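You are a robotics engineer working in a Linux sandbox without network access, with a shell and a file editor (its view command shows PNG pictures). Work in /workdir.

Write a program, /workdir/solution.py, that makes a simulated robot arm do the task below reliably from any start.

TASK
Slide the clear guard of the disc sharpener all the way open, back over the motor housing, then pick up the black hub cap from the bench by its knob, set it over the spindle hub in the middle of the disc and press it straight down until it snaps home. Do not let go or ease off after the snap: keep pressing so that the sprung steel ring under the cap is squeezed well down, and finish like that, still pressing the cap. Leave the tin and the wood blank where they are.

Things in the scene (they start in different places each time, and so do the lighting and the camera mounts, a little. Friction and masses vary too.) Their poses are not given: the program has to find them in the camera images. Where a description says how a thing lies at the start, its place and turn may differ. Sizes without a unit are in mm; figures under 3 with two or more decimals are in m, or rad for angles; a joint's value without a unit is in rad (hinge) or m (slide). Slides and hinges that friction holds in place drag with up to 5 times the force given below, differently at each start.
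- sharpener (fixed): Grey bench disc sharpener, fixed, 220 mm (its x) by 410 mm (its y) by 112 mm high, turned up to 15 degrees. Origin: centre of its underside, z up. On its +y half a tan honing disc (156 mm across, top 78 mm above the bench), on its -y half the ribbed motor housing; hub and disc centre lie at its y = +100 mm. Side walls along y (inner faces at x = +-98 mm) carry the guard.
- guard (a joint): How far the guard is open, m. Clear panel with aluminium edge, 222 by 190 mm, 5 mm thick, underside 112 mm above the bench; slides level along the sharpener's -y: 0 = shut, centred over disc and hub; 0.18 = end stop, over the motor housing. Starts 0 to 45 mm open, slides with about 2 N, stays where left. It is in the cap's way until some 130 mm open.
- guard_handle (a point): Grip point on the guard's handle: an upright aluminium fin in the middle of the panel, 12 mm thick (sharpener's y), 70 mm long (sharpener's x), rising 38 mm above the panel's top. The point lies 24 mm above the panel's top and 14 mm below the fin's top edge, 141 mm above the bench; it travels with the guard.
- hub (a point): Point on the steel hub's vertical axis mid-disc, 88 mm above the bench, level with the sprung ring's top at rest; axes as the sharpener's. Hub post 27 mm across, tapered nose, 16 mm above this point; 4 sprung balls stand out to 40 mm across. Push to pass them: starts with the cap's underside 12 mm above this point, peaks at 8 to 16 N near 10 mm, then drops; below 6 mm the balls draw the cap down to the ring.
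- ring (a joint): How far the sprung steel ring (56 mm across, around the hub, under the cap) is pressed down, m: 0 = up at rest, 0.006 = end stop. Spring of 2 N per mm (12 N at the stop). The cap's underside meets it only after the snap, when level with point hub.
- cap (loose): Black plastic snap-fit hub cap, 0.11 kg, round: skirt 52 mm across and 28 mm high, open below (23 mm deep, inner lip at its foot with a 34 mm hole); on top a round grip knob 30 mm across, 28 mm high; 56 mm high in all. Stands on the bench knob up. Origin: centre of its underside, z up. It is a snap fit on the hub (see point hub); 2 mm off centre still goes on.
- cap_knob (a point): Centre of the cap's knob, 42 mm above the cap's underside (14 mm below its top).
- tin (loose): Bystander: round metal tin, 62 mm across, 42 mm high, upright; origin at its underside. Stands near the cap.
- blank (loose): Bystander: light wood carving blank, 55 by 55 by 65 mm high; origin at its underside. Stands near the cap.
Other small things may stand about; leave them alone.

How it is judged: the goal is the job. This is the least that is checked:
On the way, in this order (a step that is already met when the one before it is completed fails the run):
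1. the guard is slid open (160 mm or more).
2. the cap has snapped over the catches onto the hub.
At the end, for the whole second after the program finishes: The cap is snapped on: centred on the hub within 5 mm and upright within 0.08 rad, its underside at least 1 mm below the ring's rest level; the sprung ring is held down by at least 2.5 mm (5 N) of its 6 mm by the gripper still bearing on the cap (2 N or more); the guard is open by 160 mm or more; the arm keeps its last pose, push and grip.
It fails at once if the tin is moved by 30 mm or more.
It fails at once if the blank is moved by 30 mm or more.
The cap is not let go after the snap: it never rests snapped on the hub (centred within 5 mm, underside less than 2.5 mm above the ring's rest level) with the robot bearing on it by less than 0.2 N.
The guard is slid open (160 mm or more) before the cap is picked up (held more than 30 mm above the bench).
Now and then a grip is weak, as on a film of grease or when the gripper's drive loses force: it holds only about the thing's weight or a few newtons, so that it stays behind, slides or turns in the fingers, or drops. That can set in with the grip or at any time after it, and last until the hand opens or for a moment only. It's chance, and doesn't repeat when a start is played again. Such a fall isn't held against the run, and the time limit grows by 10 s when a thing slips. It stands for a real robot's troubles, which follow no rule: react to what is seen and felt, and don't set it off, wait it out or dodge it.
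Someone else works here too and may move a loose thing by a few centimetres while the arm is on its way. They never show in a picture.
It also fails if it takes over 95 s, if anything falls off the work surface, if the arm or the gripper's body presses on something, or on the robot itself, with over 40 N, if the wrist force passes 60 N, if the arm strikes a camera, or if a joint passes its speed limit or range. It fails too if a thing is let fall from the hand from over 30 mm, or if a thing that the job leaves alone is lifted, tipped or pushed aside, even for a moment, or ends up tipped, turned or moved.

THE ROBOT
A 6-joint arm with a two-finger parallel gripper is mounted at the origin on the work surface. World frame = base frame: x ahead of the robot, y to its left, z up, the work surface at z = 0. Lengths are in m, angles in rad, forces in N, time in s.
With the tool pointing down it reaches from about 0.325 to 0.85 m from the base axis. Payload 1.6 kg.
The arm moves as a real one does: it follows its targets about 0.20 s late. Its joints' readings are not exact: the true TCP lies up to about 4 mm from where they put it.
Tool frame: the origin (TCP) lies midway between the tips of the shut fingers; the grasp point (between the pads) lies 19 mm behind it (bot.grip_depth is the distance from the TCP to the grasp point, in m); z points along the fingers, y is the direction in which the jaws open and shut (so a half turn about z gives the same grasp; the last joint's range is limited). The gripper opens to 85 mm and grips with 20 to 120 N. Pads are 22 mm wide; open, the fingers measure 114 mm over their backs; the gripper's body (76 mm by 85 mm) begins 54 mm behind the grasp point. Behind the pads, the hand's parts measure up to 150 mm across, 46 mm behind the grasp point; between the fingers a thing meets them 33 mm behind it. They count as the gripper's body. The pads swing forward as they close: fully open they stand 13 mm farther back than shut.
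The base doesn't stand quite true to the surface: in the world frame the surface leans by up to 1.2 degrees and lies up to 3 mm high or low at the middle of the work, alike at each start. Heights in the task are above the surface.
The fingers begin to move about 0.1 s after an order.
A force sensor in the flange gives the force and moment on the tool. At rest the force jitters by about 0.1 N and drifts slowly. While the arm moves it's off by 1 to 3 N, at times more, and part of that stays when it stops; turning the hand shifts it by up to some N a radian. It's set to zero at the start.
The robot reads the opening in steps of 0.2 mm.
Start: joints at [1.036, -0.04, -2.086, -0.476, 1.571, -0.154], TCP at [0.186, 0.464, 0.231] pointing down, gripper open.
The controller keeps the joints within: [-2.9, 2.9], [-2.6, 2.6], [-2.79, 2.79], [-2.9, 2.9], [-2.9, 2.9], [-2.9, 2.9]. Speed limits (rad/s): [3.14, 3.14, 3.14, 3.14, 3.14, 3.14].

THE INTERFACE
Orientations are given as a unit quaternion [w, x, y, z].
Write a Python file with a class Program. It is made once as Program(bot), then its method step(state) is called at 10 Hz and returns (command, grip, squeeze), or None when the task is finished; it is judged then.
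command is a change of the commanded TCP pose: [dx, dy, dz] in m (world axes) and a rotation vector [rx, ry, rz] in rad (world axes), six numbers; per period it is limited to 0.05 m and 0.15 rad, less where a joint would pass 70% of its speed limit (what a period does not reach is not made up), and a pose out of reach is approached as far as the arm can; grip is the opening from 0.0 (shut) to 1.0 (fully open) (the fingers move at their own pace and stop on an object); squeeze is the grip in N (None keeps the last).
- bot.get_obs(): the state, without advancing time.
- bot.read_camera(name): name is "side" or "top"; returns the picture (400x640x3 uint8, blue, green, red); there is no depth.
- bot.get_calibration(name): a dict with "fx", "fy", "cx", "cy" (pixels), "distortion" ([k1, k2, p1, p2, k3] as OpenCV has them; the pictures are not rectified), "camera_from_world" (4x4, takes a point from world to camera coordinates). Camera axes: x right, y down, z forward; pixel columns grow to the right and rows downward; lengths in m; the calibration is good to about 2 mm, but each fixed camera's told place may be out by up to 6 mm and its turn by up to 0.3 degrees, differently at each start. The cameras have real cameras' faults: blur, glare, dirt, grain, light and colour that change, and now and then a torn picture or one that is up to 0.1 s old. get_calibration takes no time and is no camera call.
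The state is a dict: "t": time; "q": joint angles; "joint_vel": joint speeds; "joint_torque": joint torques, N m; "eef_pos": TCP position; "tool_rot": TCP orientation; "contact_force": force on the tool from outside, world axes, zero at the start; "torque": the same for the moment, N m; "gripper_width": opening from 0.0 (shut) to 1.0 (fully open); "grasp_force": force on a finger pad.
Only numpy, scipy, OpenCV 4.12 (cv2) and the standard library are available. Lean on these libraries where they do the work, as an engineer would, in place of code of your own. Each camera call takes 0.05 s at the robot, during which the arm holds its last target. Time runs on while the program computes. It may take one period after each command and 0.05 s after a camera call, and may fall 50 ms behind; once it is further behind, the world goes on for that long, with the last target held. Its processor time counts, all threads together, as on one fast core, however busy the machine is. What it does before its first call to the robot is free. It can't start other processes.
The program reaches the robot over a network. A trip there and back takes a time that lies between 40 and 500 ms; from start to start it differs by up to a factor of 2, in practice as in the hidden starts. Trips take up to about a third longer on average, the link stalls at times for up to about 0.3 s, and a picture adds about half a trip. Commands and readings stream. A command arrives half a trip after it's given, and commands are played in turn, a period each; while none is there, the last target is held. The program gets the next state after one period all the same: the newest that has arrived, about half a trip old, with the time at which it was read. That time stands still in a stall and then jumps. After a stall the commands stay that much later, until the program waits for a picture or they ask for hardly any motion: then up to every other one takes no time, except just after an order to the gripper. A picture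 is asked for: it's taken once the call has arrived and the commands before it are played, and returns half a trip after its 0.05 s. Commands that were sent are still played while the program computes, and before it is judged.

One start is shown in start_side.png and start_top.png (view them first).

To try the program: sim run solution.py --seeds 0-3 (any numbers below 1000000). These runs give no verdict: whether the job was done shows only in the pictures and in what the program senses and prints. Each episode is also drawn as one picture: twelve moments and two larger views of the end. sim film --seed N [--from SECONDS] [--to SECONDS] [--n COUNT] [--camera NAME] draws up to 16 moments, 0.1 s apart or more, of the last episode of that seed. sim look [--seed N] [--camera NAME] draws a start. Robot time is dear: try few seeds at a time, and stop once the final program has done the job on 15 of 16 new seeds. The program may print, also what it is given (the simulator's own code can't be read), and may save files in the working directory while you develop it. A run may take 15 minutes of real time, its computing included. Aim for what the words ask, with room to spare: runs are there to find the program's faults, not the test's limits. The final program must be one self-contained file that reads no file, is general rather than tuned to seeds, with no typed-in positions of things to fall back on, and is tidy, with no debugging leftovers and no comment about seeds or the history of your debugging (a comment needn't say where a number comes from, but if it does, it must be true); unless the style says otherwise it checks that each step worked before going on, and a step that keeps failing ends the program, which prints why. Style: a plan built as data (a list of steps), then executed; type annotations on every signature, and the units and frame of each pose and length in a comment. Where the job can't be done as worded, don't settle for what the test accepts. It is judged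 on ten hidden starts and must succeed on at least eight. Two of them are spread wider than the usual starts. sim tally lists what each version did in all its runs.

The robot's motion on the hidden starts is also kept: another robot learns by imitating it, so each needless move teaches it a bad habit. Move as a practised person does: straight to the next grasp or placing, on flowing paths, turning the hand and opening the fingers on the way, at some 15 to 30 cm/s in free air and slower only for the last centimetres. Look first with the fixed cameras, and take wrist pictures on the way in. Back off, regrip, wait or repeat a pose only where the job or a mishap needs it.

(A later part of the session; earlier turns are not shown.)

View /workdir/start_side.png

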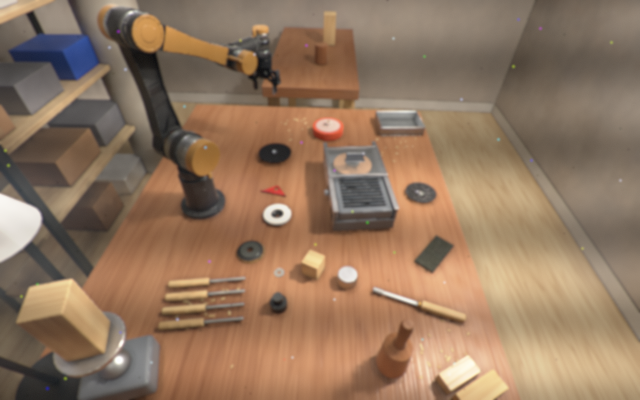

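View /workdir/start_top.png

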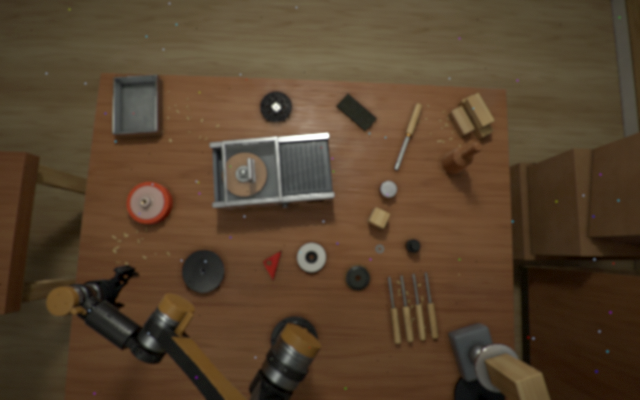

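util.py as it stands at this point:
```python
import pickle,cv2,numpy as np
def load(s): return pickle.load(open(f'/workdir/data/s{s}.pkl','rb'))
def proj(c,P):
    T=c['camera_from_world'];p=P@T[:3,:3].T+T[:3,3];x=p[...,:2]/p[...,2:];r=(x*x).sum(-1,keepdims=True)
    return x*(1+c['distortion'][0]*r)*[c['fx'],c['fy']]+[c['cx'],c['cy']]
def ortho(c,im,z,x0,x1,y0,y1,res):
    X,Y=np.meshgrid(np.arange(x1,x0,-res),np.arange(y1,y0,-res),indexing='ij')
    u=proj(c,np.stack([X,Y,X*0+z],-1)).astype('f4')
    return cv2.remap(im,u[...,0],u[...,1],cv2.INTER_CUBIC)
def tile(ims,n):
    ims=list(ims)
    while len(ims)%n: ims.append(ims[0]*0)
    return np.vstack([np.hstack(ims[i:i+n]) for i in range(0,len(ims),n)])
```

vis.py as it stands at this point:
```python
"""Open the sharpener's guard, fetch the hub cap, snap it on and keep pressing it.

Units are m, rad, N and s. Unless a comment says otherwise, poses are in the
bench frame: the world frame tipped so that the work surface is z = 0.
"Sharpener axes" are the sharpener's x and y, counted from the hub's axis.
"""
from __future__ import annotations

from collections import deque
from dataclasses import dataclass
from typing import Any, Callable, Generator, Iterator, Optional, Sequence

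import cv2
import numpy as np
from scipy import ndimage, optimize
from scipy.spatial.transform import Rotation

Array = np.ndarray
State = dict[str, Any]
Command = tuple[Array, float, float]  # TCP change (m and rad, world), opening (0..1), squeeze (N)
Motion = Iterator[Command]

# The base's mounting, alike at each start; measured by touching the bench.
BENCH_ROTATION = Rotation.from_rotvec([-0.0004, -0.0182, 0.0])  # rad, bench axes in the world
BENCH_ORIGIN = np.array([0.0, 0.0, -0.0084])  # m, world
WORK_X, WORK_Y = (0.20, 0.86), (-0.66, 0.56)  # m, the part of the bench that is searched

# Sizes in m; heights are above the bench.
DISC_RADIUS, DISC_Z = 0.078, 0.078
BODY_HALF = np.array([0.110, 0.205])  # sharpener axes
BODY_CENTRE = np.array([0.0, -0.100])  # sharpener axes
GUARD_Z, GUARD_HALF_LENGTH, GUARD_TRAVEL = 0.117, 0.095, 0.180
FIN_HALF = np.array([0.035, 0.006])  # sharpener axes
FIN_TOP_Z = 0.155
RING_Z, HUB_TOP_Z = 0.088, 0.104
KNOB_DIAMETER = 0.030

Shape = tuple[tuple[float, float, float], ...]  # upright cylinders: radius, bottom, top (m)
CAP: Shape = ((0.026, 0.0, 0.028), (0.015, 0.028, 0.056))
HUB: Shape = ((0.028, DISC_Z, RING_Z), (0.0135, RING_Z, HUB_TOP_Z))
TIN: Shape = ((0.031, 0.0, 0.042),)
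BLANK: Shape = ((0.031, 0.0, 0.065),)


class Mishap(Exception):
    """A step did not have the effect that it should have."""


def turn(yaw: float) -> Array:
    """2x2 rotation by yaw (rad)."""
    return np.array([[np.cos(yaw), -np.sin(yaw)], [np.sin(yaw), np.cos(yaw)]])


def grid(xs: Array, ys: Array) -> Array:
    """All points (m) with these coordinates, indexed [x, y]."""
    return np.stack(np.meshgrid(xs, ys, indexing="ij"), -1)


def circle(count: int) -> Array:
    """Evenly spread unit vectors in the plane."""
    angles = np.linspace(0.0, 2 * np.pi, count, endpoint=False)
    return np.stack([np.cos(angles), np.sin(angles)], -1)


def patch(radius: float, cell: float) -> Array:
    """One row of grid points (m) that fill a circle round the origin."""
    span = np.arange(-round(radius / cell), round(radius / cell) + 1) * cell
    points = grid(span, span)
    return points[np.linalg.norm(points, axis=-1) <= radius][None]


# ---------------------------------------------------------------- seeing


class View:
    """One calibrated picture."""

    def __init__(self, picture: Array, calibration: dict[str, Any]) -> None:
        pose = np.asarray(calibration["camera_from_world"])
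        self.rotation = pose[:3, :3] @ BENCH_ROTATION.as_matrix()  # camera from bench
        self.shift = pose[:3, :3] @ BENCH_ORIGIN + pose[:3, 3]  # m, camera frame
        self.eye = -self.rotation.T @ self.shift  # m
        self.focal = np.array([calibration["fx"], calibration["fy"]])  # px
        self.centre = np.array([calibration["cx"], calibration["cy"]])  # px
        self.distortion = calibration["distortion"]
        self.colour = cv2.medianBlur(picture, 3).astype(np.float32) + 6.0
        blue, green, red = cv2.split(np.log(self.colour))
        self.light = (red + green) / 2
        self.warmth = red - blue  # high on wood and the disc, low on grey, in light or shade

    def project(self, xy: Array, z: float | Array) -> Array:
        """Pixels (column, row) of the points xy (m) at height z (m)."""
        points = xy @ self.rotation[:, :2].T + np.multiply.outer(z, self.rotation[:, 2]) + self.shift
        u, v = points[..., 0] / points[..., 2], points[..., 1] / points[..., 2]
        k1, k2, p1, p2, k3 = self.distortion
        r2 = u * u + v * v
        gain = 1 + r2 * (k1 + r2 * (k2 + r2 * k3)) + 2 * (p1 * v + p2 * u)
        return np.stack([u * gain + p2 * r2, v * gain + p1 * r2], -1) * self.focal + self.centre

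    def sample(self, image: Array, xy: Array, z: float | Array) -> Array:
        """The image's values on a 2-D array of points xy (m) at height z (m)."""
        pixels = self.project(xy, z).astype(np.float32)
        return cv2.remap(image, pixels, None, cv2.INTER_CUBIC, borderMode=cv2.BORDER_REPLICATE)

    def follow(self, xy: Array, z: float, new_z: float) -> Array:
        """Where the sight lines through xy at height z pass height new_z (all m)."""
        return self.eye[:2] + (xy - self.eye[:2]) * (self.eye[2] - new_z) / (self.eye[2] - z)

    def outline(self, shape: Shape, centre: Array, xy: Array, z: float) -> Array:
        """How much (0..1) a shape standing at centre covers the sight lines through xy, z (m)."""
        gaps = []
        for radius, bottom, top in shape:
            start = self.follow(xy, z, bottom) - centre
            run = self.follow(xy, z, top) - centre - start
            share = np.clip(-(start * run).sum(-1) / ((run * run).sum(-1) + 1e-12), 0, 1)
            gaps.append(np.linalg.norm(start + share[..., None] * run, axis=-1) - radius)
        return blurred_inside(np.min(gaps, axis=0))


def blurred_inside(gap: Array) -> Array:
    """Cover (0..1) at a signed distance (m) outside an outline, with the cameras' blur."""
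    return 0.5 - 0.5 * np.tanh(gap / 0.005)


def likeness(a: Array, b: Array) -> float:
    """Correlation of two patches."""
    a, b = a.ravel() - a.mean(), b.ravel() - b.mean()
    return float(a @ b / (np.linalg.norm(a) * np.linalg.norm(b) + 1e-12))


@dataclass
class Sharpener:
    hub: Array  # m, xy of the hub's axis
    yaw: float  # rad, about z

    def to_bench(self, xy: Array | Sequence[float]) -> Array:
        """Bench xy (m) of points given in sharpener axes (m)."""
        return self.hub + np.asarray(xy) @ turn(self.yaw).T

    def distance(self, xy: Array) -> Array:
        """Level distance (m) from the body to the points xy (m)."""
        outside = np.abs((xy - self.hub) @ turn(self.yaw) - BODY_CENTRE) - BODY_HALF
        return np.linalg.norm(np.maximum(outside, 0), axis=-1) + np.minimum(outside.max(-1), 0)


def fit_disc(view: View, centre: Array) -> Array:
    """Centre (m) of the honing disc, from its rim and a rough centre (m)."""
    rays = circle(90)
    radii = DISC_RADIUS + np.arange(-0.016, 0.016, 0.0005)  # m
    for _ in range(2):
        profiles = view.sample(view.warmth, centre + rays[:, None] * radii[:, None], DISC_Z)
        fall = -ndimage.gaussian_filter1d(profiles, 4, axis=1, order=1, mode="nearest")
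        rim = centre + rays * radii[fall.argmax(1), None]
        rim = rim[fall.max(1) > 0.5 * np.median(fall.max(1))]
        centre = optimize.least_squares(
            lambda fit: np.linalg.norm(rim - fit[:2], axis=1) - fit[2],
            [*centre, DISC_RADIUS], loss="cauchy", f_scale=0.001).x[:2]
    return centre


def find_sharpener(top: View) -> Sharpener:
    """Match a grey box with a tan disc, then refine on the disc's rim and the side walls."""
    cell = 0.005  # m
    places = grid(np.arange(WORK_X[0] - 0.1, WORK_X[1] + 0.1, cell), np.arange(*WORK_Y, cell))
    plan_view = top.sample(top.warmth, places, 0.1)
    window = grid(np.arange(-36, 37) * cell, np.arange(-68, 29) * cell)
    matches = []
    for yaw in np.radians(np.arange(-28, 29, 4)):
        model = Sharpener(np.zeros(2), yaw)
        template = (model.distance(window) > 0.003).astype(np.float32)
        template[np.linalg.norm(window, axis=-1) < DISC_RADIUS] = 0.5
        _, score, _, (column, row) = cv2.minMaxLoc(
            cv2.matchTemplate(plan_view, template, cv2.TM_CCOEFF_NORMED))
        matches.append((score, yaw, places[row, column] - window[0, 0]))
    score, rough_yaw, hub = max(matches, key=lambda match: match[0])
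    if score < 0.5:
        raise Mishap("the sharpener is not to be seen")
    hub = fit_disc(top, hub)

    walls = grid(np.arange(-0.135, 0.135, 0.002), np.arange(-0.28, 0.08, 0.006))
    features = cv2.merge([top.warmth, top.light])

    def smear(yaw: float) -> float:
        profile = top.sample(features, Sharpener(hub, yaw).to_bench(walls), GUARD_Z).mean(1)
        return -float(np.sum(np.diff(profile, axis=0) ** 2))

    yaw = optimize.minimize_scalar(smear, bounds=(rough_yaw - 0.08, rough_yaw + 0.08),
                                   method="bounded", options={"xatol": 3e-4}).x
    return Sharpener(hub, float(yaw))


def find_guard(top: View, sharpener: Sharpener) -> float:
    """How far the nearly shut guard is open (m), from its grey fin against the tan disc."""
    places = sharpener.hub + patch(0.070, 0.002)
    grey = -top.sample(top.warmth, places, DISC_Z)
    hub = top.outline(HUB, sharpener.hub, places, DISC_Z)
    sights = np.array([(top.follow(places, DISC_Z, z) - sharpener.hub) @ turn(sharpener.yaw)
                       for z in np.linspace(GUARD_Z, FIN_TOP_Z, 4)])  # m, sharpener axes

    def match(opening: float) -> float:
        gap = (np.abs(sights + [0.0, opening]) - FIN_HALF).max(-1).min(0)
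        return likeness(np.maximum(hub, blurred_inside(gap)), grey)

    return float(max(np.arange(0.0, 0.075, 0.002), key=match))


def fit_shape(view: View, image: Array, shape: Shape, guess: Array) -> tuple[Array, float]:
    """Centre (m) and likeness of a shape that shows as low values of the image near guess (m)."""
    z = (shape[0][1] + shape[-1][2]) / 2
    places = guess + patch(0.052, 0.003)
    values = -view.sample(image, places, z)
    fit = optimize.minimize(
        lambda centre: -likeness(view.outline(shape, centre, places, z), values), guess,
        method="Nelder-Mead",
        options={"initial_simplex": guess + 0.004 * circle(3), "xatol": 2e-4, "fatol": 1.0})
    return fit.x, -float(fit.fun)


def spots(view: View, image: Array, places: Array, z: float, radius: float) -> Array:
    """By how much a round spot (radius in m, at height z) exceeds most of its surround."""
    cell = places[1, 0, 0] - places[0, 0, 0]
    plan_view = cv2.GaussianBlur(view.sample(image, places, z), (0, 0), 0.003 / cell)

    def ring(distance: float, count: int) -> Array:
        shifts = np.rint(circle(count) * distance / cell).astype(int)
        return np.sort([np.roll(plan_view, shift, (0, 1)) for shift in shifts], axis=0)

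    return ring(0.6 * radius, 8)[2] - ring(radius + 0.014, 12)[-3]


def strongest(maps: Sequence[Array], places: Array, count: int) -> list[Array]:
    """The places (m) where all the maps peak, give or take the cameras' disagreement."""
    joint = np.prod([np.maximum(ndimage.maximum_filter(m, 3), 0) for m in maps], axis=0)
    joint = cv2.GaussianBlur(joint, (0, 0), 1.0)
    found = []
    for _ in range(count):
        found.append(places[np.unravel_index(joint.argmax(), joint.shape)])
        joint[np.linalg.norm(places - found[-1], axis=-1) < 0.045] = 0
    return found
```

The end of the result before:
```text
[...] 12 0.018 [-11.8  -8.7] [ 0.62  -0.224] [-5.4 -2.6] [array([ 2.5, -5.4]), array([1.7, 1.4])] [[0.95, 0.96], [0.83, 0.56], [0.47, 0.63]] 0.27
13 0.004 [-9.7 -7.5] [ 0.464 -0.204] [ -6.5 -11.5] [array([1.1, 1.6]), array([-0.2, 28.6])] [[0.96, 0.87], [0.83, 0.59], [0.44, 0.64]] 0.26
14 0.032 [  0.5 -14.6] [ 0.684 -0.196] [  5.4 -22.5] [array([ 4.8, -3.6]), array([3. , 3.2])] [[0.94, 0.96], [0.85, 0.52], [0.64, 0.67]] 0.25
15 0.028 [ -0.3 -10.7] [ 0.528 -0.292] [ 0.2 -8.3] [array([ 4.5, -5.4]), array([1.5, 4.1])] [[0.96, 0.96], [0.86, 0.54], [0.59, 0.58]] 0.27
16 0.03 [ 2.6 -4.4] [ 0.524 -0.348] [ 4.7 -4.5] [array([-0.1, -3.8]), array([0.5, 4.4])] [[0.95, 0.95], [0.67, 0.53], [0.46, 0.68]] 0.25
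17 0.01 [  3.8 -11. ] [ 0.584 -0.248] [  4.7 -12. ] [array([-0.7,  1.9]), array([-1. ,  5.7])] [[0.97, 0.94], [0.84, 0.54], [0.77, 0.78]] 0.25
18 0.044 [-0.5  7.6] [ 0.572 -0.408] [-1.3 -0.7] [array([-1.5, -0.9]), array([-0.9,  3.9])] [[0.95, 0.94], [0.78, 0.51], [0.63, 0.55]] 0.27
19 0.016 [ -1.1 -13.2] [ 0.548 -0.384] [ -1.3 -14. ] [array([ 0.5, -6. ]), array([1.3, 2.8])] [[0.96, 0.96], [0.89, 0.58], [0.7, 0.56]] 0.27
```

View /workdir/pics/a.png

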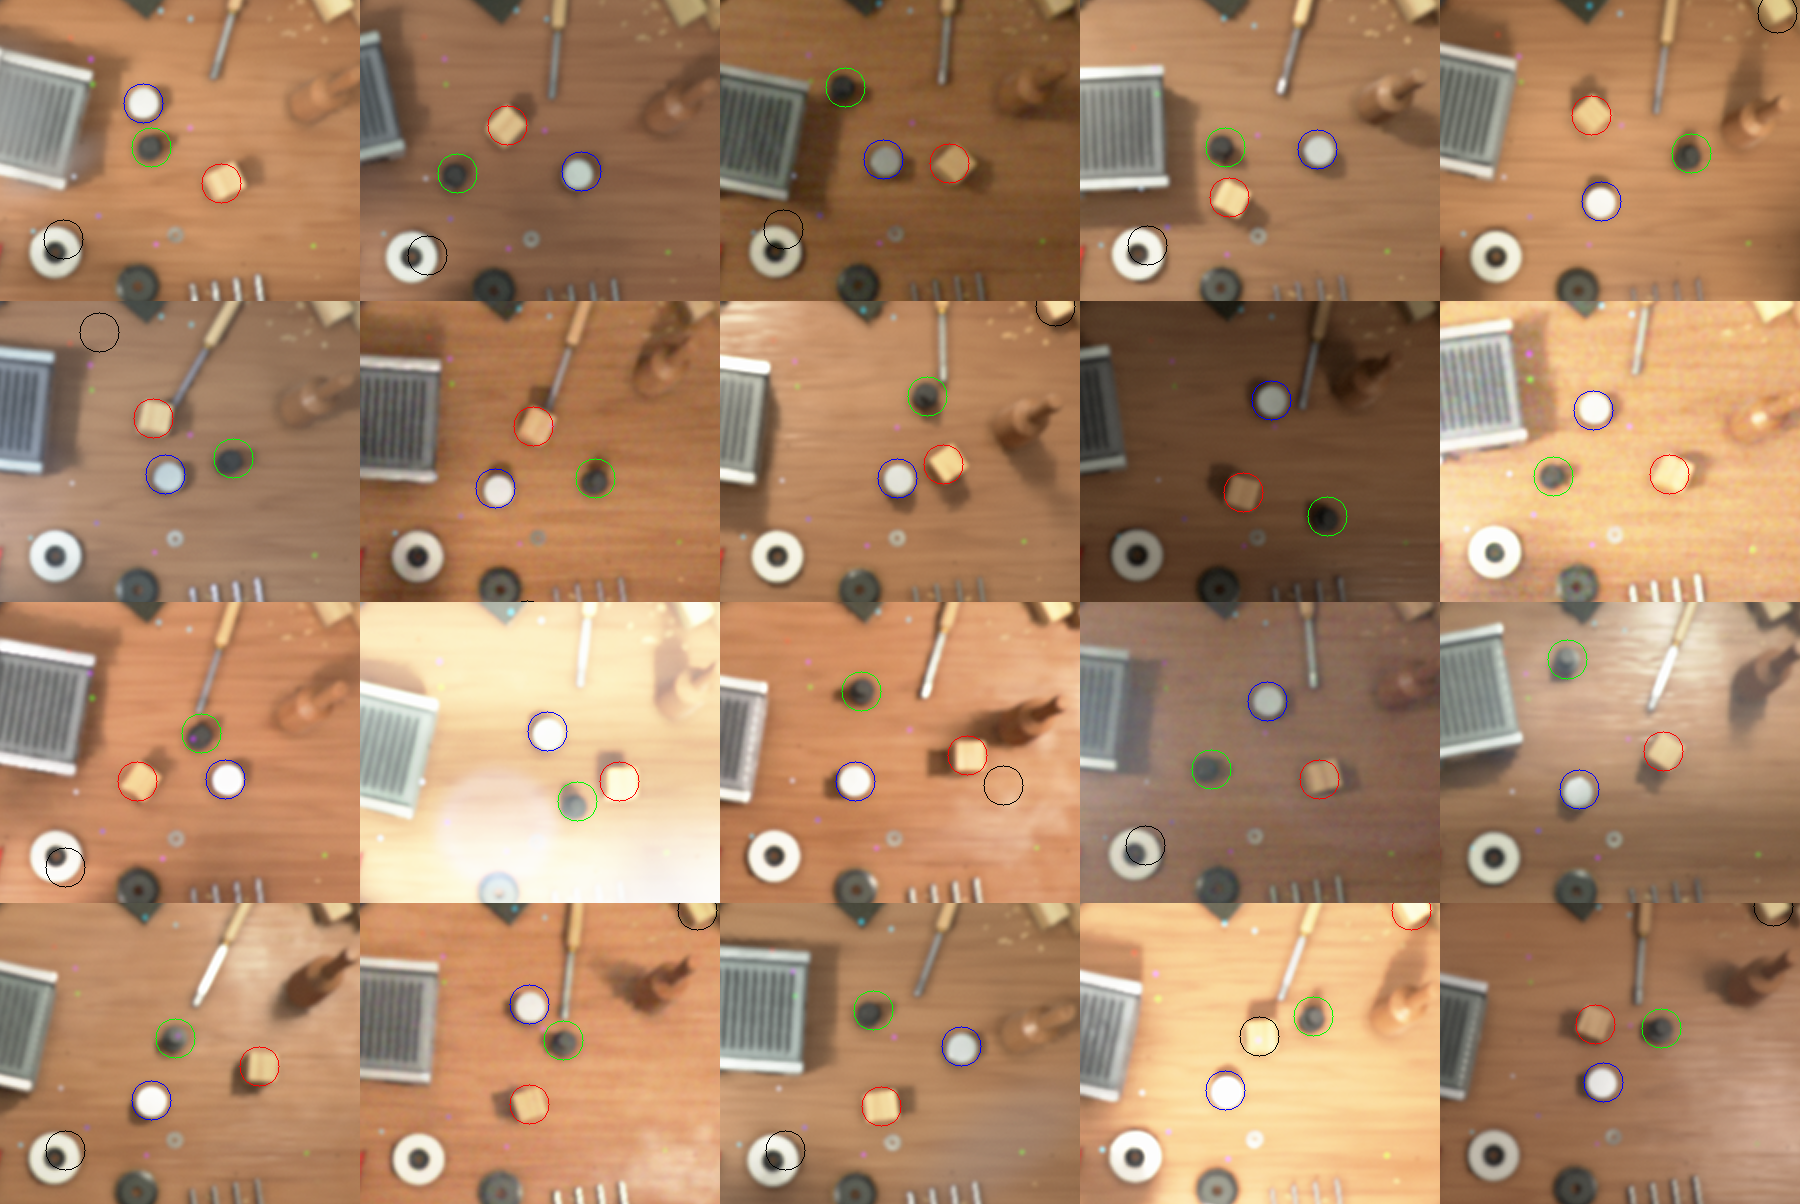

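```bash
cd /workdir; cat > scene.py <<'E'


def blackness(view: View) -> Array:
    """An image that is low on the cap and hardly lower in shade than in light."""
    return view.light + 2.0 * view.warmth


def find_cap(views: Sequence[View]) -> list[Array]:
    """Where each view has the cap (m), standing on the bench."""
    places = grid(np.arange(*WORK_X, 0.004), np.arange(*WORK_Y, 0.004))
    maps = [spots(view, -view.light - view.warmth, places, 0.028, 0.026) for view in views]
    fits = [[fit_shape(view, view.light + view.warmth, CAP, guess) for view in views]
            for guess in strongest(maps, places, 3)]
    best = max(fits, key=lambda fit: sum(score for _, score in fit))
    if np.mean([score for _, score in best]) < 0.78:
        raise Mishap("the cap is not to be seen")
    return [fit_shape(view, blackness(view), CAP, centre)[0] for view, (centre, _) in zip(views, best)]


@dataclass
class Bystander:
    centre: Array  # m
    radius: float  # m
    height: float  # m


def find_bystanders(views: Sequence[View], sharpener: Sharpener, cap: Array) -> list[Bystander]:
    """Grey, pale and dark things that stand round the cap (m); a false one does no harm."""
    span = np.arange(-0.24, 0.24, 0.004)
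    places = cap + grid(span, span)
    distance = np.linalg.norm(places - cap, axis=-1)
    free = (distance > 0.055) & (distance < 0.19) & (sharpener.distance(places) > 0.025)
    kinds = (([-view.warmth for view in views], 0.031, 0.031, 0.042),
             ([view.light for view in views], 0.029, 0.039, 0.065),
             ([view.warmth - view.light for view in views], 0.038, 0.040, 0.080))
    found = []
    for images, seen_radius, radius, height in kinds:
        maps = [spots(view, image, places, height, seen_radius) * free
                for view, image in zip(views, images)]
        found += [Bystander(centre, radius, height) for centre in strongest(maps, places, 1)]
    return found


def choose_grasp_yaw(cap: Array, sharpener: Sharpener, bystanders: Sequence[Bystander]) -> float:
    """The hand's yaw (rad) at the cap (m): room to spare all round, then the least turning."""
    span = np.linspace(-1, 1, 9)

    def merit(yaw: float) -> float:
        fingers, hand = (cap + (grid(span, span) * half) @ turn(yaw).T
                         for half in (FINGERS_HALF, HAND_HALF))
        room = [0.025, sharpener.distance(hand).min()]
        for thing in bystanders:
            part = hand if thing.height > 0.07 else fingers
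            room.append(np.linalg.norm(part - thing.centre, axis=-1).min() - thing.radius)
        return min(room) - 0.004 * abs(yaw - sharpener.yaw)

    return float(max(sharpener.yaw + np.radians(np.arange(-90, 91, 5)), key=merit))

FINGERS_HALF=np.array([.016,.052]);HAND_HALF=np.array([.038,.068])
E
cat > mot.py <<'E'


# ---------------------------------------------------------------- moving

PERIOD = 0.1  # s
START_TCP = np.array([0.186, 0.464, 0.2315])  # m, world: the controller's first target
FULL_OPENING = 0.085  # m
FREE_SPEED, ACCELERATION = 0.28, 0.6  # m/s, m/s^2
TURN_LENGTH = 0.22  # m of path that count as much as 1 rad of yaw


def pose(xy: Array, z: float, yaw: float) -> Array:
    """A pose of the downward hand: TCP x, y, z (m) and yaw (rad; at 0 the jaws work along y)."""
    return np.array([xy[0], xy[1], z, yaw])


def flowing_path(corners: Sequence[Array], speed: float, end_speed: float) -> Array:
    """One pose per period along the poses, with rounded corners and gentle changes of speed (m/s)."""
    share = np.linspace(0, 1, 30)[:, None]
    pieces = [corners[0][None]]
    for before, corner, after in zip(corners, corners[1:], corners[2:]):
        enter, leave = (corner + (end - corner) * min(0.5, 0.07 / (np.linalg.norm((end - corner)[:3]) + 1e-9))
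                        for end in (before, after))
        pieces.append((1 - share) ** 2 * enter + 2 * share * (1 - share) * corner + share ** 2 * leave)
    knots = np.vstack(pieces + [corners[-1]])
    legs = np.diff(knots, axis=0)
    lengths = np.maximum(np.linalg.norm(legs[:, :3], axis=1), TURN_LENGTH * np.abs(legs[:, 3]))
    arcs = np.r_[0, np.cumsum(lengths + 1e-9)]
    curve = interpolate.make_interp_spline(arcs, knots, k=1)

    arcs, stride = np.linspace(0, arcs[-1], 200, retstep=True)
    bend = np.linalg.norm(np.diff(curve(arcs)[:, :3], 2, axis=0), axis=1) / stride ** 2
    limits = np.r_[0, np.minimum(speed ** 2, 1.5 * ACCELERATION / (bend + 1e-9)), end_speed ** 2]
    speeds = np.sqrt((limits + 2 * ACCELERATION * np.abs(arcs[:, None] - arcs)).min(1))
    times = np.r_[0, np.cumsum(2 * stride / (speeds[1:] + speeds[:-1]))]
    ticks = np.linspace(0, times[-1], int(np.ceil(times[-1] / PERIOD)) + 1)[1:]
    return curve(np.interp(ticks, times, arcs))


class Arm:
    """Keeps the commanded pose and the latest readings, and turns motions into commands."""

    def __init__(self, state: State) -> None:
        self.time = -np.inf
        self.read(state)
        self.rotation = Rotation.from_quat(state["tool_rot"], scalar_first=True)
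        side = self.rotation.apply([1.0, 0.0, 0.0])
        yaw = np.arctan2(side[1], side[0])
        self.rotation = Rotation.from_euler("xz", [np.pi, yaw])  # commanded, world
        self.target = np.r_[BENCH_ROTATION.inv().apply(START_TCP - BENCH_ORIGIN), yaw]
        self.opening, self.squeeze = FULL_OPENING, 40.0  # commanded: m, N

    def read(self, state: State) -> None:
        self.fresh = state["t"] > self.time  # false while the link stalls
        self.time = state["t"]
        self.position = BENCH_ROTATION.inv().apply(state["eef_pos"] - BENCH_ORIGIN)  # m
        self.force = BENCH_ROTATION.inv().apply(state["contact_force"])  # N
        self.moment = BENCH_ROTATION.inv().apply(state["torque"])  # N m
        self.width = state["gripper_width"] * FULL_OPENING  # m
        self.pad_force = state["grasp_force"]  # N

    def command(self, target: Array) -> Command:
        """The command that takes the hand to a pose in one period."""
        rotation = BENCH_ROTATION * Rotation.from_euler("xz", [np.pi, target[3]])
        change = np.r_[BENCH_ROTATION.apply(target[:3] - self.target[:3]),
                       (rotation * self.rotation.inv()).as_rotvec()]
        self.target, self.rotation = target, rotation
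        return change, self.opening / FULL_OPENING, self.squeeze

    def nudge(self, xy: Array, z: float) -> Command:
        """The command that shifts the hand by xy and z (m)."""
        return self.command(self.target + pose(xy, z, 0.0))

    def move(self, *corners: Array, speed: float = FREE_SPEED, end_speed: float = 0.0) -> Motion:
        """Sweep past the poses and arrive at the last one (speeds in m/s)."""
        for target in flowing_path([self.target, *corners], speed, end_speed):
            yield self.command(target)

    def hold(self, seconds: float) -> Motion:
        for _ in range(round(seconds / PERIOD)):
            yield self.command(self.target)

    def wait_for(self, condition: Callable[[], bool], seconds: float) -> Motion:
        for _ in range(round(seconds / PERIOD)):
            if condition():
                return
            yield self.command(self.target)

    def grip(self, squeeze: float) -> Motion:
        self.opening, self.squeeze = 0.0, squeeze
        yield from self.wait_for(lambda: self.pad_force > 0.5 * squeeze or self.width < 0.004, 1.5)
E
cat > prog.py <<'E'

class Program:
    def __init__(s,bot):
        s.bot=bot;s.arm=Arm(bot.get_obs());s.motion=s.run()
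    def step(s,st):
        s.arm.read(st);return next(s.motion,None)
    def look(s,n): return View(s.bot.read_camera(n),s.bot.get_calibration(n))
    def run(s):
        a=s.arm;V=T,S=s.look('top'),s.look('side');W=np.array([.5,.15])
        sh=find_sharpener(T);g=find_guard(T,sh);ht=sh.hub;hs=fit_disc(S,ht);ct,cs=find_cap(V)
        off=W*(hs-ht+cs-ct)/2;sh.hub=ht+off;by=find_bystanders(V,sh,ct)
        fin=sh.to_bench([0,-g-.005]);a.opening=.055
        s.ph='reach';yield from a.move(pose(fin,.21,sh.yaw),pose(fin,.127,sh.yaw))
        s.ph='grip';yield from a.grip(30)
        s.ph='slide';yield from a.move(pose(sh.to_bench([0,-.169]),.127,sh.yaw),speed=.18,end_speed=.01)
        back=turn(sh.yaw)[:,1];s.ph='creep'
        for i in range(35):
            if a.force[:2]@back>14:break
            yield a.nudge(-back*.0008,0)
        dy=(a.position[:2]-sh.hub)@back+.18;print('dy',dy);sh.hub=sh.hub+dy*back
        cap=ct+off+dy*back;yaw=choose_grasp_yaw(cap,sh,by)
        a.opening=.06;s.ph='release'
        yield a.command(pose(sh.to_bench([0,-.179]),.127,sh.yaw));yield from a.hold(.2)
        yield from a.move(a.target+[0,0,.075,0],pose(cap,.17,yaw))
        S2=s.look('side');c2,sc=fit_shape(S2,blackness(S2),CAP,cs);print('cap',c2-cs,sc,yaw-sh.yaw)
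        cap=cap+c2-cs
        s.ph='down';yield from a.move(pose(cap,.032,yaw));s.ph='grip';yield from a.grip(40)
        s.ph='carry';yield from a.move(pose(cap,.215,yaw),pose(sh.hub,.215,sh.yaw),pose(sh.hub,.032+.112,sh.yaw))
        yield from a.hold(.2);s.look('side');yield from a.hold(.1);f0=a.force.copy();s.ph='press'
        s.info=dict(ht=ht,hs=hs,ct=ct,cs=cs,hub=sh.hub,yaw=sh.yaw,cap=cap,gy=yaw)
        while a.target[2]>.032+.078 and np.linalg.norm(a.force-f0)<19:
            yield a.nudge(np.zeros(2),-.0004)
        yield from a.hold(.8);s.look('side')
E
sed -i 's/from scipy import ndimage/from scipy import interpolate, ndimage/' vis.py
cat > logger.py <<'E'

import pickle as _pk
class _Bot:
    def __init__(s,b): s.b=b;s.pics=[];s.grip_depth=b.grip_depth
    def get_obs(s): return s.b.get_obs()
    def get_calibration(s,n): return s.b.get_calibration(n)
    def read_camera(s,n):
        im=s.b.read_camera(n);s.f(('pic',n,im,s.b.get_obs()));return im
_P=Program
class Program(_P):
    def __init__(s,bot):
        cal={n:bot.get_calibration(n) for n in('top','side')}
        k=int(abs(cal['top']['camera_from_world'][0,3])*1e8);print('saved',k)
        s._f=open(f'/workdir/data/r{k}.pkl','wb');b=_Bot(bot);b.f=s._w;s._w(('cal',cal));s.ph='';super().__init__(b)
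    def _w(s,x): _pk.dump(x,s._f);s._f.flush()
    def step(s,st):
        c=super().step(st);g=s.motion;names=[]
        while g is not None and hasattr(g,'gi_code'): names.append(g.gi_code.co_name);g=g.gi_yieldfrom
        info={k:(v if not hasattr(v,'hub') else np.r_[v.hub,v.yaw]) for k,v in vars(s).items() if isinstance(v,(np.ndarray,float,dict)) or hasattr(v,'hub')}
        s._w(('st',st,s.arm.target.copy(),s.ph or '/'.join(names[1:3]),info));return c
E
cat > dev.sh <<'E'
#!/bin/bash
cd /workdir; cat vis.py scene.py mot.py prog.py > solution.py; cat solution.py $2 logger.py > dev.py
sim run dev.py --seeds $1 > run.log; grep -v -e saved -e printed: run.log | sed 's/(forces smoothed.*limit)//'
python3 - <<'F'
import re,os
for s,k in re.findall(r'seed (\d+):.*?saved (\d+)',open('run.log').read(),re.S): os.rename(f'data/r{k}.pkl',f'data/run{s}.pkl')
F
E
chmod +x dev.sh
cat >> util.py <<'E'
def run(s):
    f=open(f'/workdir/data/run{s}.pkl','rb');o=[]
    while 1:
        try:o.append(pickle.load(f))
        except EOFError:break
    return o[0][1],[x[1:] for x in o if x[0]=='pic'],[x[1:] for x in o if x[0]=='st']
np.set_printoptions(suppress=True,linewidth=200,precision=2)
E
cat > show.py <<'E'
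from util import *;from vis import *;import sys,re
np.set_printoptions(formatter={'float':lambda x:f'{x:.1f}'})
for s in sys.argv[1].split(','):
  print('seed',s);c,p,L=run(s);n=int(sys.argv[3]) if len(sys.argv)>3 else 1
  t0,t1=map(float,sys.argv[4:6]) if len(sys.argv)>4 else (0,999)
  for st,tg,ph,_ in [l for l in L if re.search(sys.argv[2],l[2]) and t0<=l[0]['t']<=t1][::n]:
    P=BENCH_ROTATION.inv().apply(st['eef_pos']-BENCH_ORIGIN)
    print(f"{st['t']:.2f}",ph[-14:],P*1e3,(tg[:3]-P)*1e3,'F',BENCH_ROTATION.inv().apply(st['contact_force']),'M',st['torque']*100,f"{st['gripper_width']*85:.1f} {st['grasp_force']:.0f}")
E
./dev.sh 0-2; python3 show.py 1 'grip|slide|creep|release'; python3 show.py 1 press 2
```

```text
seed 0: ran (26.34 s, 0.17 s of it while the program computed)
  peaks : {'wrist_N': 29.69, 'joint_speed': 0.26}
    dy 0.0022605254529458885
    cap [-4.39500809e-05  2.07001823e-04] 0.9454614984537486 0.17453292519943295
seed 1: ran (25.23 s, 0.15 s of it while the program computed)
  peaks : {'wrist_N': 31.65, 'joint_speed': 0.54}
    dy -0.0029122274751635646
    cap [-0.00016564 -0.0015899 ] 0.9329506426741876 1.1344640137963142
seed 2: ran (25.92 s, 0.21 s of it while the program computed)
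  peaks : {'wrist_N': 24.84, 'joint_speed': 0.2}; upsets: ['cap was moved 19 mm at 9.4 s']
    dy 0.0005486398299900663
    cap [ 0.01848312 -0.01933933] 0.8590300659495317 -0.7853981633974483
seed 0 drawn, picture: /workdir/pics/film_25_0.png
seed 1 drawn, picture: /workdir/pics/film_25_1.png
seed 2 drawn, picture: /workdir/pics/film_25_2.png
3 run
seed 1
2.83 grip [540.4 263.7 160.0] [0.4 0.9 -33.0] F [-4.0 -0.2 0.3] M [-1.6 1.6 -0.5] 55.1 0
2.92 grip [541.2 263.0 146.8] [-0.3 1.5 -19.8] F [-4.5 -0.5 -0.1] M [-2.2 2.5 -1.1] 55.1 0
3.03 grip [541.3 263.1 136.1] [-0.5 1.5 -9.1] F [-3.4 -0.1 -0.1] M [-0.2 2.9 -0.5] 55.1 0
3.14 grip [541.3 263.4 130.5] [-0.4 1.2 -3.5] F [-4.0 0.0 -0.2] M [-0.9 2.0 -0.5] 46.7 0
3.24 grip [541.3 263.6 128.5] [-0.5 1.0 -1.5] F [-4.0 -0.2 0.0] M [-0.2 3.5 -1.6] 31.9 0
3.34 grip [540.8 265.9 128.0] [0.0 -1.3 -1.0] F [-2.2 6.4 -0.2] M [110.5 -40.1 1.4] 16.8 3
3.44 slide [540.4 267.3 128.2] [1.0 -5.2 -1.2] F [-5.6 3.3 5.0] M [55.9 25.6 22.8] 11.4 36
3.53 slide [540.4 267.2 128.2] [2.7 -12.6 -1.2] F [-7.0 4.8 6.6] M [83.7 54.5 23.6] 11.4 36
3.64 slide [540.4 267.2 128.2] [5.5 -25.0 -1.2] F [-6.7 4.9 6.6] M [83.7 56.9 23.9] 11.4 36
3.73 slide [540.4 267.2 128.2] [9.1 -41.0 -1.2] F [-7.0 4.8 6.7] M [82.4 53.5 23.9] 11.4 36
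3.83 slide [540.8 265.7 128.1] [12.4 -55.7 -1.1] F [-15.2 4.6 16.1] M [66.0 202.8 15.7] 11.4 37
3.93 slide [542.2 259.8 128.1] [14.7 -65.9 -1.1] F [-15.7 4.8 16.6] M [72.5 211.6 10.9] 11.4 37
4.03 slide [544.6 249.2 128.1] [16.0 -71.6 -1.1] F [-17.6 4.9 17.9] M [69.9 247.8 10.1] 11.4 38
4.13 slide [547.9 235.4 128.1] [16.4 -73.9 -1.1] F [-19.5 3.4 19.9] M [61.8 286.5 8.4] 11.4 38
4.23 slide [551.4 220.0 128.0] [16.5 -74.7 -1.0] F [-21.1 2.5 20.7] M [54.9 317.9 10.5] 11.4 38
4.33 slide [555.1 204.0 127.9] [15.9 -72.0 -0.9] F [-23.2 2.3 22.4] M [50.9 341.0 11.4] 11.4 38
4.42 slide [558.5 189.1 127.9] [14.4 -65.5 -0.9] F [-23.9 1.2 23.4] M [49.5 359.6 10.7] 11.4 38
4.53 slide [562.6 171.5 127.9] [11.1 -51.2 -0.9] F [-24.7 2.3 23.6] M [46.7 378.3 13.8] 11.4 38
4.64 creep [566.5 154.5 127.8] [7.3 -35.0 -0.8] F [-24.3 1.4 24.1] M [44.8 377.3 15.7] 11.4 38
4.74 creep [569.6 141.2 127.8] [4.5 -22.5 -0.8] F [-23.3 1.6 23.1] M [46.4 359.5 20.1] 11.4 38
4.82 creep [571.3 133.8 127.8] [2.9 -15.9 -0.8] F [-22.7 1.7 22.2] M [47.6 342.4 21.6] 11.4 38
4.93 creep [572.8 127.0 127.8] [1.5 -9.9 -0.8] F [-22.2 1.7 21.5] M [52.3 322.8 23.2] 11.4 38
5.04 creep [573.5 124.1 127.8] [1.1 -7.8 -0.8] F [-20.8 2.5 21.2] M [54.5 303.3 21.4] 11.4 38
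5.13 creep [573.8 122.9 127.9] [0.9 -7.3 -0.9] F [-19.5 2.9 20.6] M [57.2 287.7 19.9] 11.4 38
5.23 creep [574.0 121.9 127.9] [0.9 -7.1 -0.9] F [-19.0 3.6 20.1] M [61.6 274.3 19.2] 11.4 38
5.33 creep [574.2 121.0 127.9] [0.9 -7.0 -0.9] F [-18.7 3.5 19.2] M [63.1 260.4 20.5] 11.4 38
5.43 creep [574.4 120.2 127.9] [0.9 -7.0 -0.9] F [-17.6 2.9 18.8] M [63.3 247.4 19.9] 11.4 38
5.53 creep [574.6 119.5 127.9] [0.9 -7.0 -0.9] F [-16.7 3.4 18.4] M [66.9 233.7 21.0] 11.4 38
5.64 creep [574.7 118.6 127.8] [0.9 -6.9 -0.8] F [-16.3 3.5 17.2] M [70.7 218.1 20.2] 11.4 38
5.74 creep [574.9 117.8 127.9] [0.9 -6.9 -0.9] F [-15.6 3.8 16.8] M [73.3 202.1 19.4] 11.4 37
5.83 creep [575.1 117.2 127.9] [0.9 -7.0 -0.9] F [-14.4 3.7 16.1] M [76.8 188.1 20.3] 11.4 37
5.93 creep [575.3 116.4 127.9] [0.9 -7.0 -0.9] F [-13.6 4.2 15.1] M [80.0 170.7 20.8] 11.4 37
6.04 creep [575.4 115.5 127.9] [0.9 -7.0 -0.9] F [-12.4 4.2 14.4] M [83.8 150.1 18.6] 11.4 37
6.14 creep [575.6 114.8 127.9] [0.9 -7.0 -0.9] F [-11.5 4.8 13.3] M [87.8 130.3 20.4] 11.4 37
6.23 creep [575.8 114.1 127.9] [0.9 -7.1 -0.9] F [-10.4 5.2 12.4] M [92.0 112.0 19.6] 11.4 37
6.33 creep [575.9 113.3 127.9] [1.0 -7.1 -0.9] F [-9.6 5.7 11.4] M [95.7 90.6 19.3] 11.4 37
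6.43 creep [576.1 112.6 127.9] [1.0 -7.1 -0.9] F [-7.7 6.1 10.7] M [99.9 68.2 19.9] 11.4 37
6.53 creep [576.3 111.9 127.9] [0.9 -7.2 -0.9] F [-6.2 5.9 9.4] M [104.5 44.2 19.6] 11.4 36
6.63 creep [576.4 111.1 127.9] [1.0 -7.2 -0.9] F [-4.4 6.3 8.5] M [108.1 19.4 18.9] 11.4 36
6.72 creep [576.6 110.4 127.9] [1.0 -7.3 -0.9] F [-3.4 6.2 7.9] M [113.1 -2.1 20.1] 11.4 36
6.82 creep [576.7 109.7 127.9] [1.0 -7.4 -0.9] F [-2.0 7.0 6.3] M [118.2 -24.5 18.4] 11.4 36
6.94 creep [576.9 108.8 127.9] [1.0 -7.3 -0.9] F [-0.6 7.4 6.0] M [123.1 -44.6 19.1] 11.4 36
7.03 creep [577.1 108.1 127.9] [1.0 -7.3 -0.9] F [0.1 7.1 5.9] M [125.6 -53.8 18.4] 11.4 36
7.13 creep [577.3 107.3 127.9] [1.0 -7.3 -0.9] F [-0.9 6.9 6.4] M [123.8 -47.9 17.7] 11.4 36
7.24 creep [577.4 106.9 127.9] [1.1 -7.7 -0.9] F [-3.4 8.8 7.3] M [151.2 -2.0 18.2] 11.4 36
7.33 creep [577.4 106.8 127.9] [1.2 -8.4 -0.9] F [-6.0 10.7 9.0] M [178.2 41.5 12.3] 11.4 36
7.43 release [577.4 106.9 127.9] [-0.9 0.8 -0.9] F [-8.2 12.6 10.9] M [204.9 85.0 7.4] 11.4 36
7.54 release [577.4 106.8 127.9] [-0.9 0.8 -0.9] F [-11.4 14.5 12.4] M [233.4 137.8 2.2] 11.4 37
7.63 release [577.4 106.8 127.9] [-0.9 0.8 -0.9] F [-13.2 16.4 13.7] M [254.0 176.1 2.7] 11.4 37
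7.74 release [577.5 103.4 127.2] [-0.9 4.3 2.8] F [-4.1 -0.8 0.8] M [-1.7 3.4 -1.1] 19.7 0
7.83 release [577.3 103.9 126.9] [-0.7 3.8 11.7] F [-4.3 0.1 0.8] M [-1.2 3.0 -1.1] 32.1 0
7.93 release [576.9 106.1 126.9] [-0.3 1.6 26.3] F [-4.0 -0.8 0.3] M [0.0 3.4 -1.6] 48.2 0
8.03 release [576.2 106.8 126.4] [0.2 0.4 43.6] F [-3.8 -0.7 0.6] M [-1.3 0.6 -2.6] 59.8 0
8.13 release [574.9 106.9 127.7] [-1.1 -4.7 54.9] F [-3.8 -0.3 -0.6] M [-2.9 3.1 -0.4] 60.0 0
8.23 release [575.3 107.1 135.9] [-6.9 -15.7 55.0] F [-4.4 0.3 -1.1] M [1.0 2.6 -0.4] 60.0 0
8.32 release [575.8 107.3 147.6] [-15.7 -32.5 47.3] F [-4.2 0.1 -0.4] M [-1.1 2.4 -0.8] 60.0 0
8.43 release [575.4 107.2 163.2] [-26.4 -54.6 31.4] F [-3.6 -0.1 -0.5] M [1.1 3.2 -1.3] 60.0 0
8.53 release [573.0 104.3 176.0] [-36.2 -76.1 15.5] F [-4.4 0.1 0.1] M [1.2 2.8 -1.1] 60.0 0
8.62 release [570.1 95.8 186.2] [-45.6 -92.2 2.0] F [-3.0 0.8 0.9] M [2.3 0.6 -0.6] 60.0 0
8.73 release [562.5 79.8 192.4] [-50.3 -100.6 -7.4] F [-2.3 -0.1 -0.1] M [2.4 1.4 0.0] 60.0 0
8.84 release [551.5 58.0 193.4] [-51.6 -103.2 -11.6] F [-2.2 -1.0 0.7] M [1.8 1.3 0.2] 60.0 0
8.93 release [542.2 38.9 192.1] [-54.5 -108.7 -13.6] F [-2.9 -0.0 -0.5] M [0.9 1.2 -0.7] 60.0 0
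9.03 release [529.5 13.0 189.4] [-53.3 -105.8 -13.9] F [-1.8 -0.3 -0.3] M [-0.2 2.8 2.2] 60.0 0
9.12 release [518.5 -9.3 186.6] [-51.4 -101.5 -13.6] F [-1.8 0.1 0.7] M [-0.6 0.7 2.3] 60.0 0
9.23 release [505.4 -35.9 183.2] [-44.7 -87.9 -11.8] F [-0.3 -0.1 0.4] M [-1.5 2.1 -0.6] 60.0 0
9.34 release [492.4 -62.3 179.7] [-35.6 -69.1 -9.4] F [-0.9 -0.6 0.2] M [0.5 0.5 -0.6] 60.0 0
9.44 release [480.9 -85.9 176.8] [-25.4 -48.2 -6.8] F [-0.2 0.3 0.9] M [-1.1 0.4 -0.9] 60.0 0
10.77 grip [456.4 -134.3 63.8] [-1.0 -1.3 -31.8] F [0.1 1.1 -0.2] M [-0.9 -0.4 0.6] 60.0 0
10.87 grip [455.9 -134.9 49.8] [-0.6 -0.7 -17.8] F [0.2 0.9 0.1] M [-0.4 0.5 -0.2] 60.0 0
10.97 grip [455.3 -135.5 39.6] [0.0 -0.2 -7.6] F [1.1 1.0 0.6] M [0.4 -1.4 0.4] 60.0 0
11.07 grip [455.3 -135.5 35.0] [0.1 -0.2 -3.0] F [0.7 0.9 0.2] M [1.1 0.3 -0.5] 51.8 0
11.18 grip [455.3 -135.5 33.2] [0.0 -0.1 -1.2] F [0.8 0.6 0.2] M [-0.8 0.4 -2.7] 37.0 0
seed 1
14.72 press [537.0 281.7 144.4] [-0.2 0.5 -0.8] F [-3.9 -0.2 -0.8] M [-1.2 3.0 -1.3] 28.4 40
14.93 press [536.8 282.2 144.0] [0.0 0.0 -1.2] F [-4.2 -0.2 -0.7] M [-0.4 3.0 -2.0] 28.4 40
15.12 press [536.7 282.3 143.5] [0.1 -0.1 -1.5] F [-4.3 -0.7 -0.5] M [-1.4 1.7 -0.8] 28.4 40
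15.31 press [536.7 282.4 142.8] [0.2 -0.2 -1.6] F [-4.2 -0.3 -1.2] M [0.4 4.0 -2.6] 28.4 40
15.53 press [536.6 282.4 141.9] [0.2 -0.2 -1.5] F [-4.1 -0.5 -1.1] M [-0.4 3.4 -2.0] 28.4 40
15.73 press [536.6 282.4 141.0] [0.2 -0.2 -1.4] F [-4.2 -0.3 -1.2] M [-0.7 4.0 -1.3] 28.4 40
15.92 press [536.6 282.4 140.4] [0.2 -0.2 -1.6] F [-4.5 -0.1 -1.2] M [0.5 4.8 -0.5] 28.4 40
16.12 press [536.6 282.4 139.6] [0.2 -0.2 -1.6] F [-4.7 -0.7 -0.9] M [-0.4 2.7 -1.4] 28.4 40
16.32 press [536.6 282.4 138.7] [0.2 -0.2 -1.5] F [-4.3 -0.4 -0.7] M [-1.6 4.4 -1.6] 28.4 40
16.52 press [536.6 282.4 138.0] [0.2 -0.2 -1.6] F [-4.5 -0.5 -1.0] M [0.2 2.9 -1.9] 28.4 40
16.73 press [536.6 282.4 137.1] [0.2 -0.2 -1.5] F [-4.5 -0.5 -0.4] M [-1.1 2.5 -1.1] 28.4 40
16.93 press [536.6 282.4 136.3] [0.2 -0.2 -1.5] F [-4.5 -0.4 -0.8] M [-0.2 4.0 -1.2] 28.4 40
17.11 press [536.6 282.5 135.6] [0.2 -0.2 -1.6] F [-4.5 -0.5 -0.5] M [-0.7 2.9 -2.0] 28.4 40
17.33 press [536.6 282.5 134.7] [0.2 -0.3 -1.5] F [-4.6 -0.3 -1.0] M [0.7 3.6 -1.1] 28.4 40
17.53 press [536.6 282.5 134.0] [0.2 -0.3 -1.6] F [-4.0 -0.4 -0.1] M [-2.1 4.9 -2.1] 28.4 40
17.73 press [537.0 282.7 133.7] [-0.2 -0.5 -2.1] F [-4.4 0.1 2.4] M [-0.9 3.2 -1.0] 28.4 40
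17.93 press [537.3 282.8 133.4] [-0.5 -0.6 -2.6] F [-4.0 0.0 5.5] M [3.9 -11.2 -0.2] 28.4 40
18.12 press [537.6 282.8 133.0] [-0.8 -0.6 -3.0] F [-2.9 0.1 6.4] M [11.1 -31.9 0.4] 28.4 40
18.32 press [537.9 282.9 132.5] [-1.1 -0.6 -3.3] F [-2.6 -0.0 7.6] M [15.6 -44.1 -1.7] 28.4 40
18.52 press [538.2 282.9 132.2] [-1.4 -0.7 -3.8] F [-2.7 0.3 8.9] M [16.4 -44.6 -1.4] 28.4 40
18.73 press [538.5 283.0 131.7] [-1.7 -0.8 -4.1] F [-2.6 -0.5 10.1] M [13.0 -34.9 -0.7] 28.4 41
18.93 press [538.8 283.1 131.4] [-2.0 -0.9 -4.6] F [-3.1 -0.6 12.1] M [7.7 -24.8 2.1] 28.4 41
19.13 press [538.7 283.0 130.4] [-1.9 -0.8 -4.4] F [-1.7 -0.1 9.5] M [19.4 -54.8 1.2] 28.4 41
19.32 press [537.9 282.8 128.4] [-1.1 -0.6 -3.2] F [1.5 1.4 2.3] M [46.9 -121.2 3.1] 28.4 40
19.52 press [537.3 282.6 126.5] [-0.5 -0.4 -2.1] F [4.0 2.1 -1.9] M [66.9 -175.3 3.5] 28.4 40
19.73 press [536.9 282.4 124.8] [-0.1 -0.2 -1.2] F [5.1 3.0 -6.0] M [78.3 -211.4 1.1] 28.4 40
19.91 press [536.5 282.2 123.3] [0.3 0.0 -0.5] F [7.5 3.1 -10.6] M [80.5 -244.3 2.7] 28.4 40
20.13 press [535.8 281.9 121.7] [1.0 0.3 0.3] F [3.8 1.1 -8.5] M [37.3 -165.9 -0.9] 28.4 41
20.31 press [536.1 282.1 121.5] [0.8 0.2 -0.3] F [1.6 0.5 -5.3] M [23.1 -122.2 -3.7] 28.4 41
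20.53 press [536.5 282.2 121.3] [0.4 0.0 -0.9] F [0.4 0.2 -2.2] M [20.3 -92.7 -1.1] 28.4 42
20.73 press [536.7 282.3 121.1] [0.1 -0.1 -1.5] F [-0.6 -0.7 0.0] M [9.5 -76.2 -2.2] 28.4 42
20.92 press [536.8 282.5 120.7] [-0.0 -0.3 -1.9] F [-0.8 -0.8 0.8] M [3.7 -74.8 -2.4] 28.4 42
21.12 press [536.9 282.5 119.9] [-0.1 -0.3 -1.9] F [-0.3 -0.9 2.4] M [3.1 -74.7 -2.8] 28.4 42
21.33 press [537.0 282.5 119.2] [-0.1 -0.3 -2.0] F [-0.0 -0.3 3.8] M [8.1 -74.0 -1.2] 28.4 42
21.52 press [537.0 282.5 118.5] [-0.2 -0.3 -2.1] F [0.1 -0.2 5.3] M [9.1 -77.2 -1.6] 28.4 42
21.73 press [537.1 282.5 117.8] [-0.3 -0.3 -2.2] F [-0.4 -0.8 6.6] M [7.0 -70.5 0.2] 28.4 42
21.93 press [537.2 282.5 117.1] [-0.4 -0.3 -2.3] F [-1.1 -1.0 7.5] M [-0.7 -56.0 0.1] 28.4 43
22.12 press [537.2 282.6 116.5] [-0.4 -0.4 -2.5] F [-1.7 -1.1 8.5] M [-8.1 -38.3 -2.2] 28.4 43
22.32 press [537.3 282.6 115.9] [-0.5 -0.4 -2.7] F [-2.4 -1.1 9.5] M [-8.6 -24.6 -1.8] 28.4 43
22.52 press [537.5 282.7 115.4] [-0.7 -0.5 -3.0] F [-3.8 -1.8 12.4] M [-15.0 -0.4 -2.9] 28.4 43
22.73 press [537.9 282.9 115.3] [-1.1 -0.7 -3.7] F [-5.6 -1.9 16.3] M [-26.8 39.9 -2.1] 28.4 43
22.93 press [538.3 283.1 115.3] [-1.5 -0.9 -3.7] F [-6.9 -2.2 20.2] M [-39.4 68.4 -0.5] 28.4 44
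23.12 press [538.7 283.3 115.3] [-1.9 -1.1 -3.7] F [-8.3 -2.2 22.8] M [-41.1 85.1 -1.4] 28.4 44
23.32 press [538.8 283.3 115.2] [-2.0 -1.1 -3.6] F [-8.5 -2.2 23.0] M [-40.4 87.2 -0.6] 28.4 44
23.52 press [538.8 283.3 115.2] [-2.0 -1.1 -3.6] F [-8.1 -2.3 23.2] M [-42.5 90.0 -2.5] 28.4 44
```

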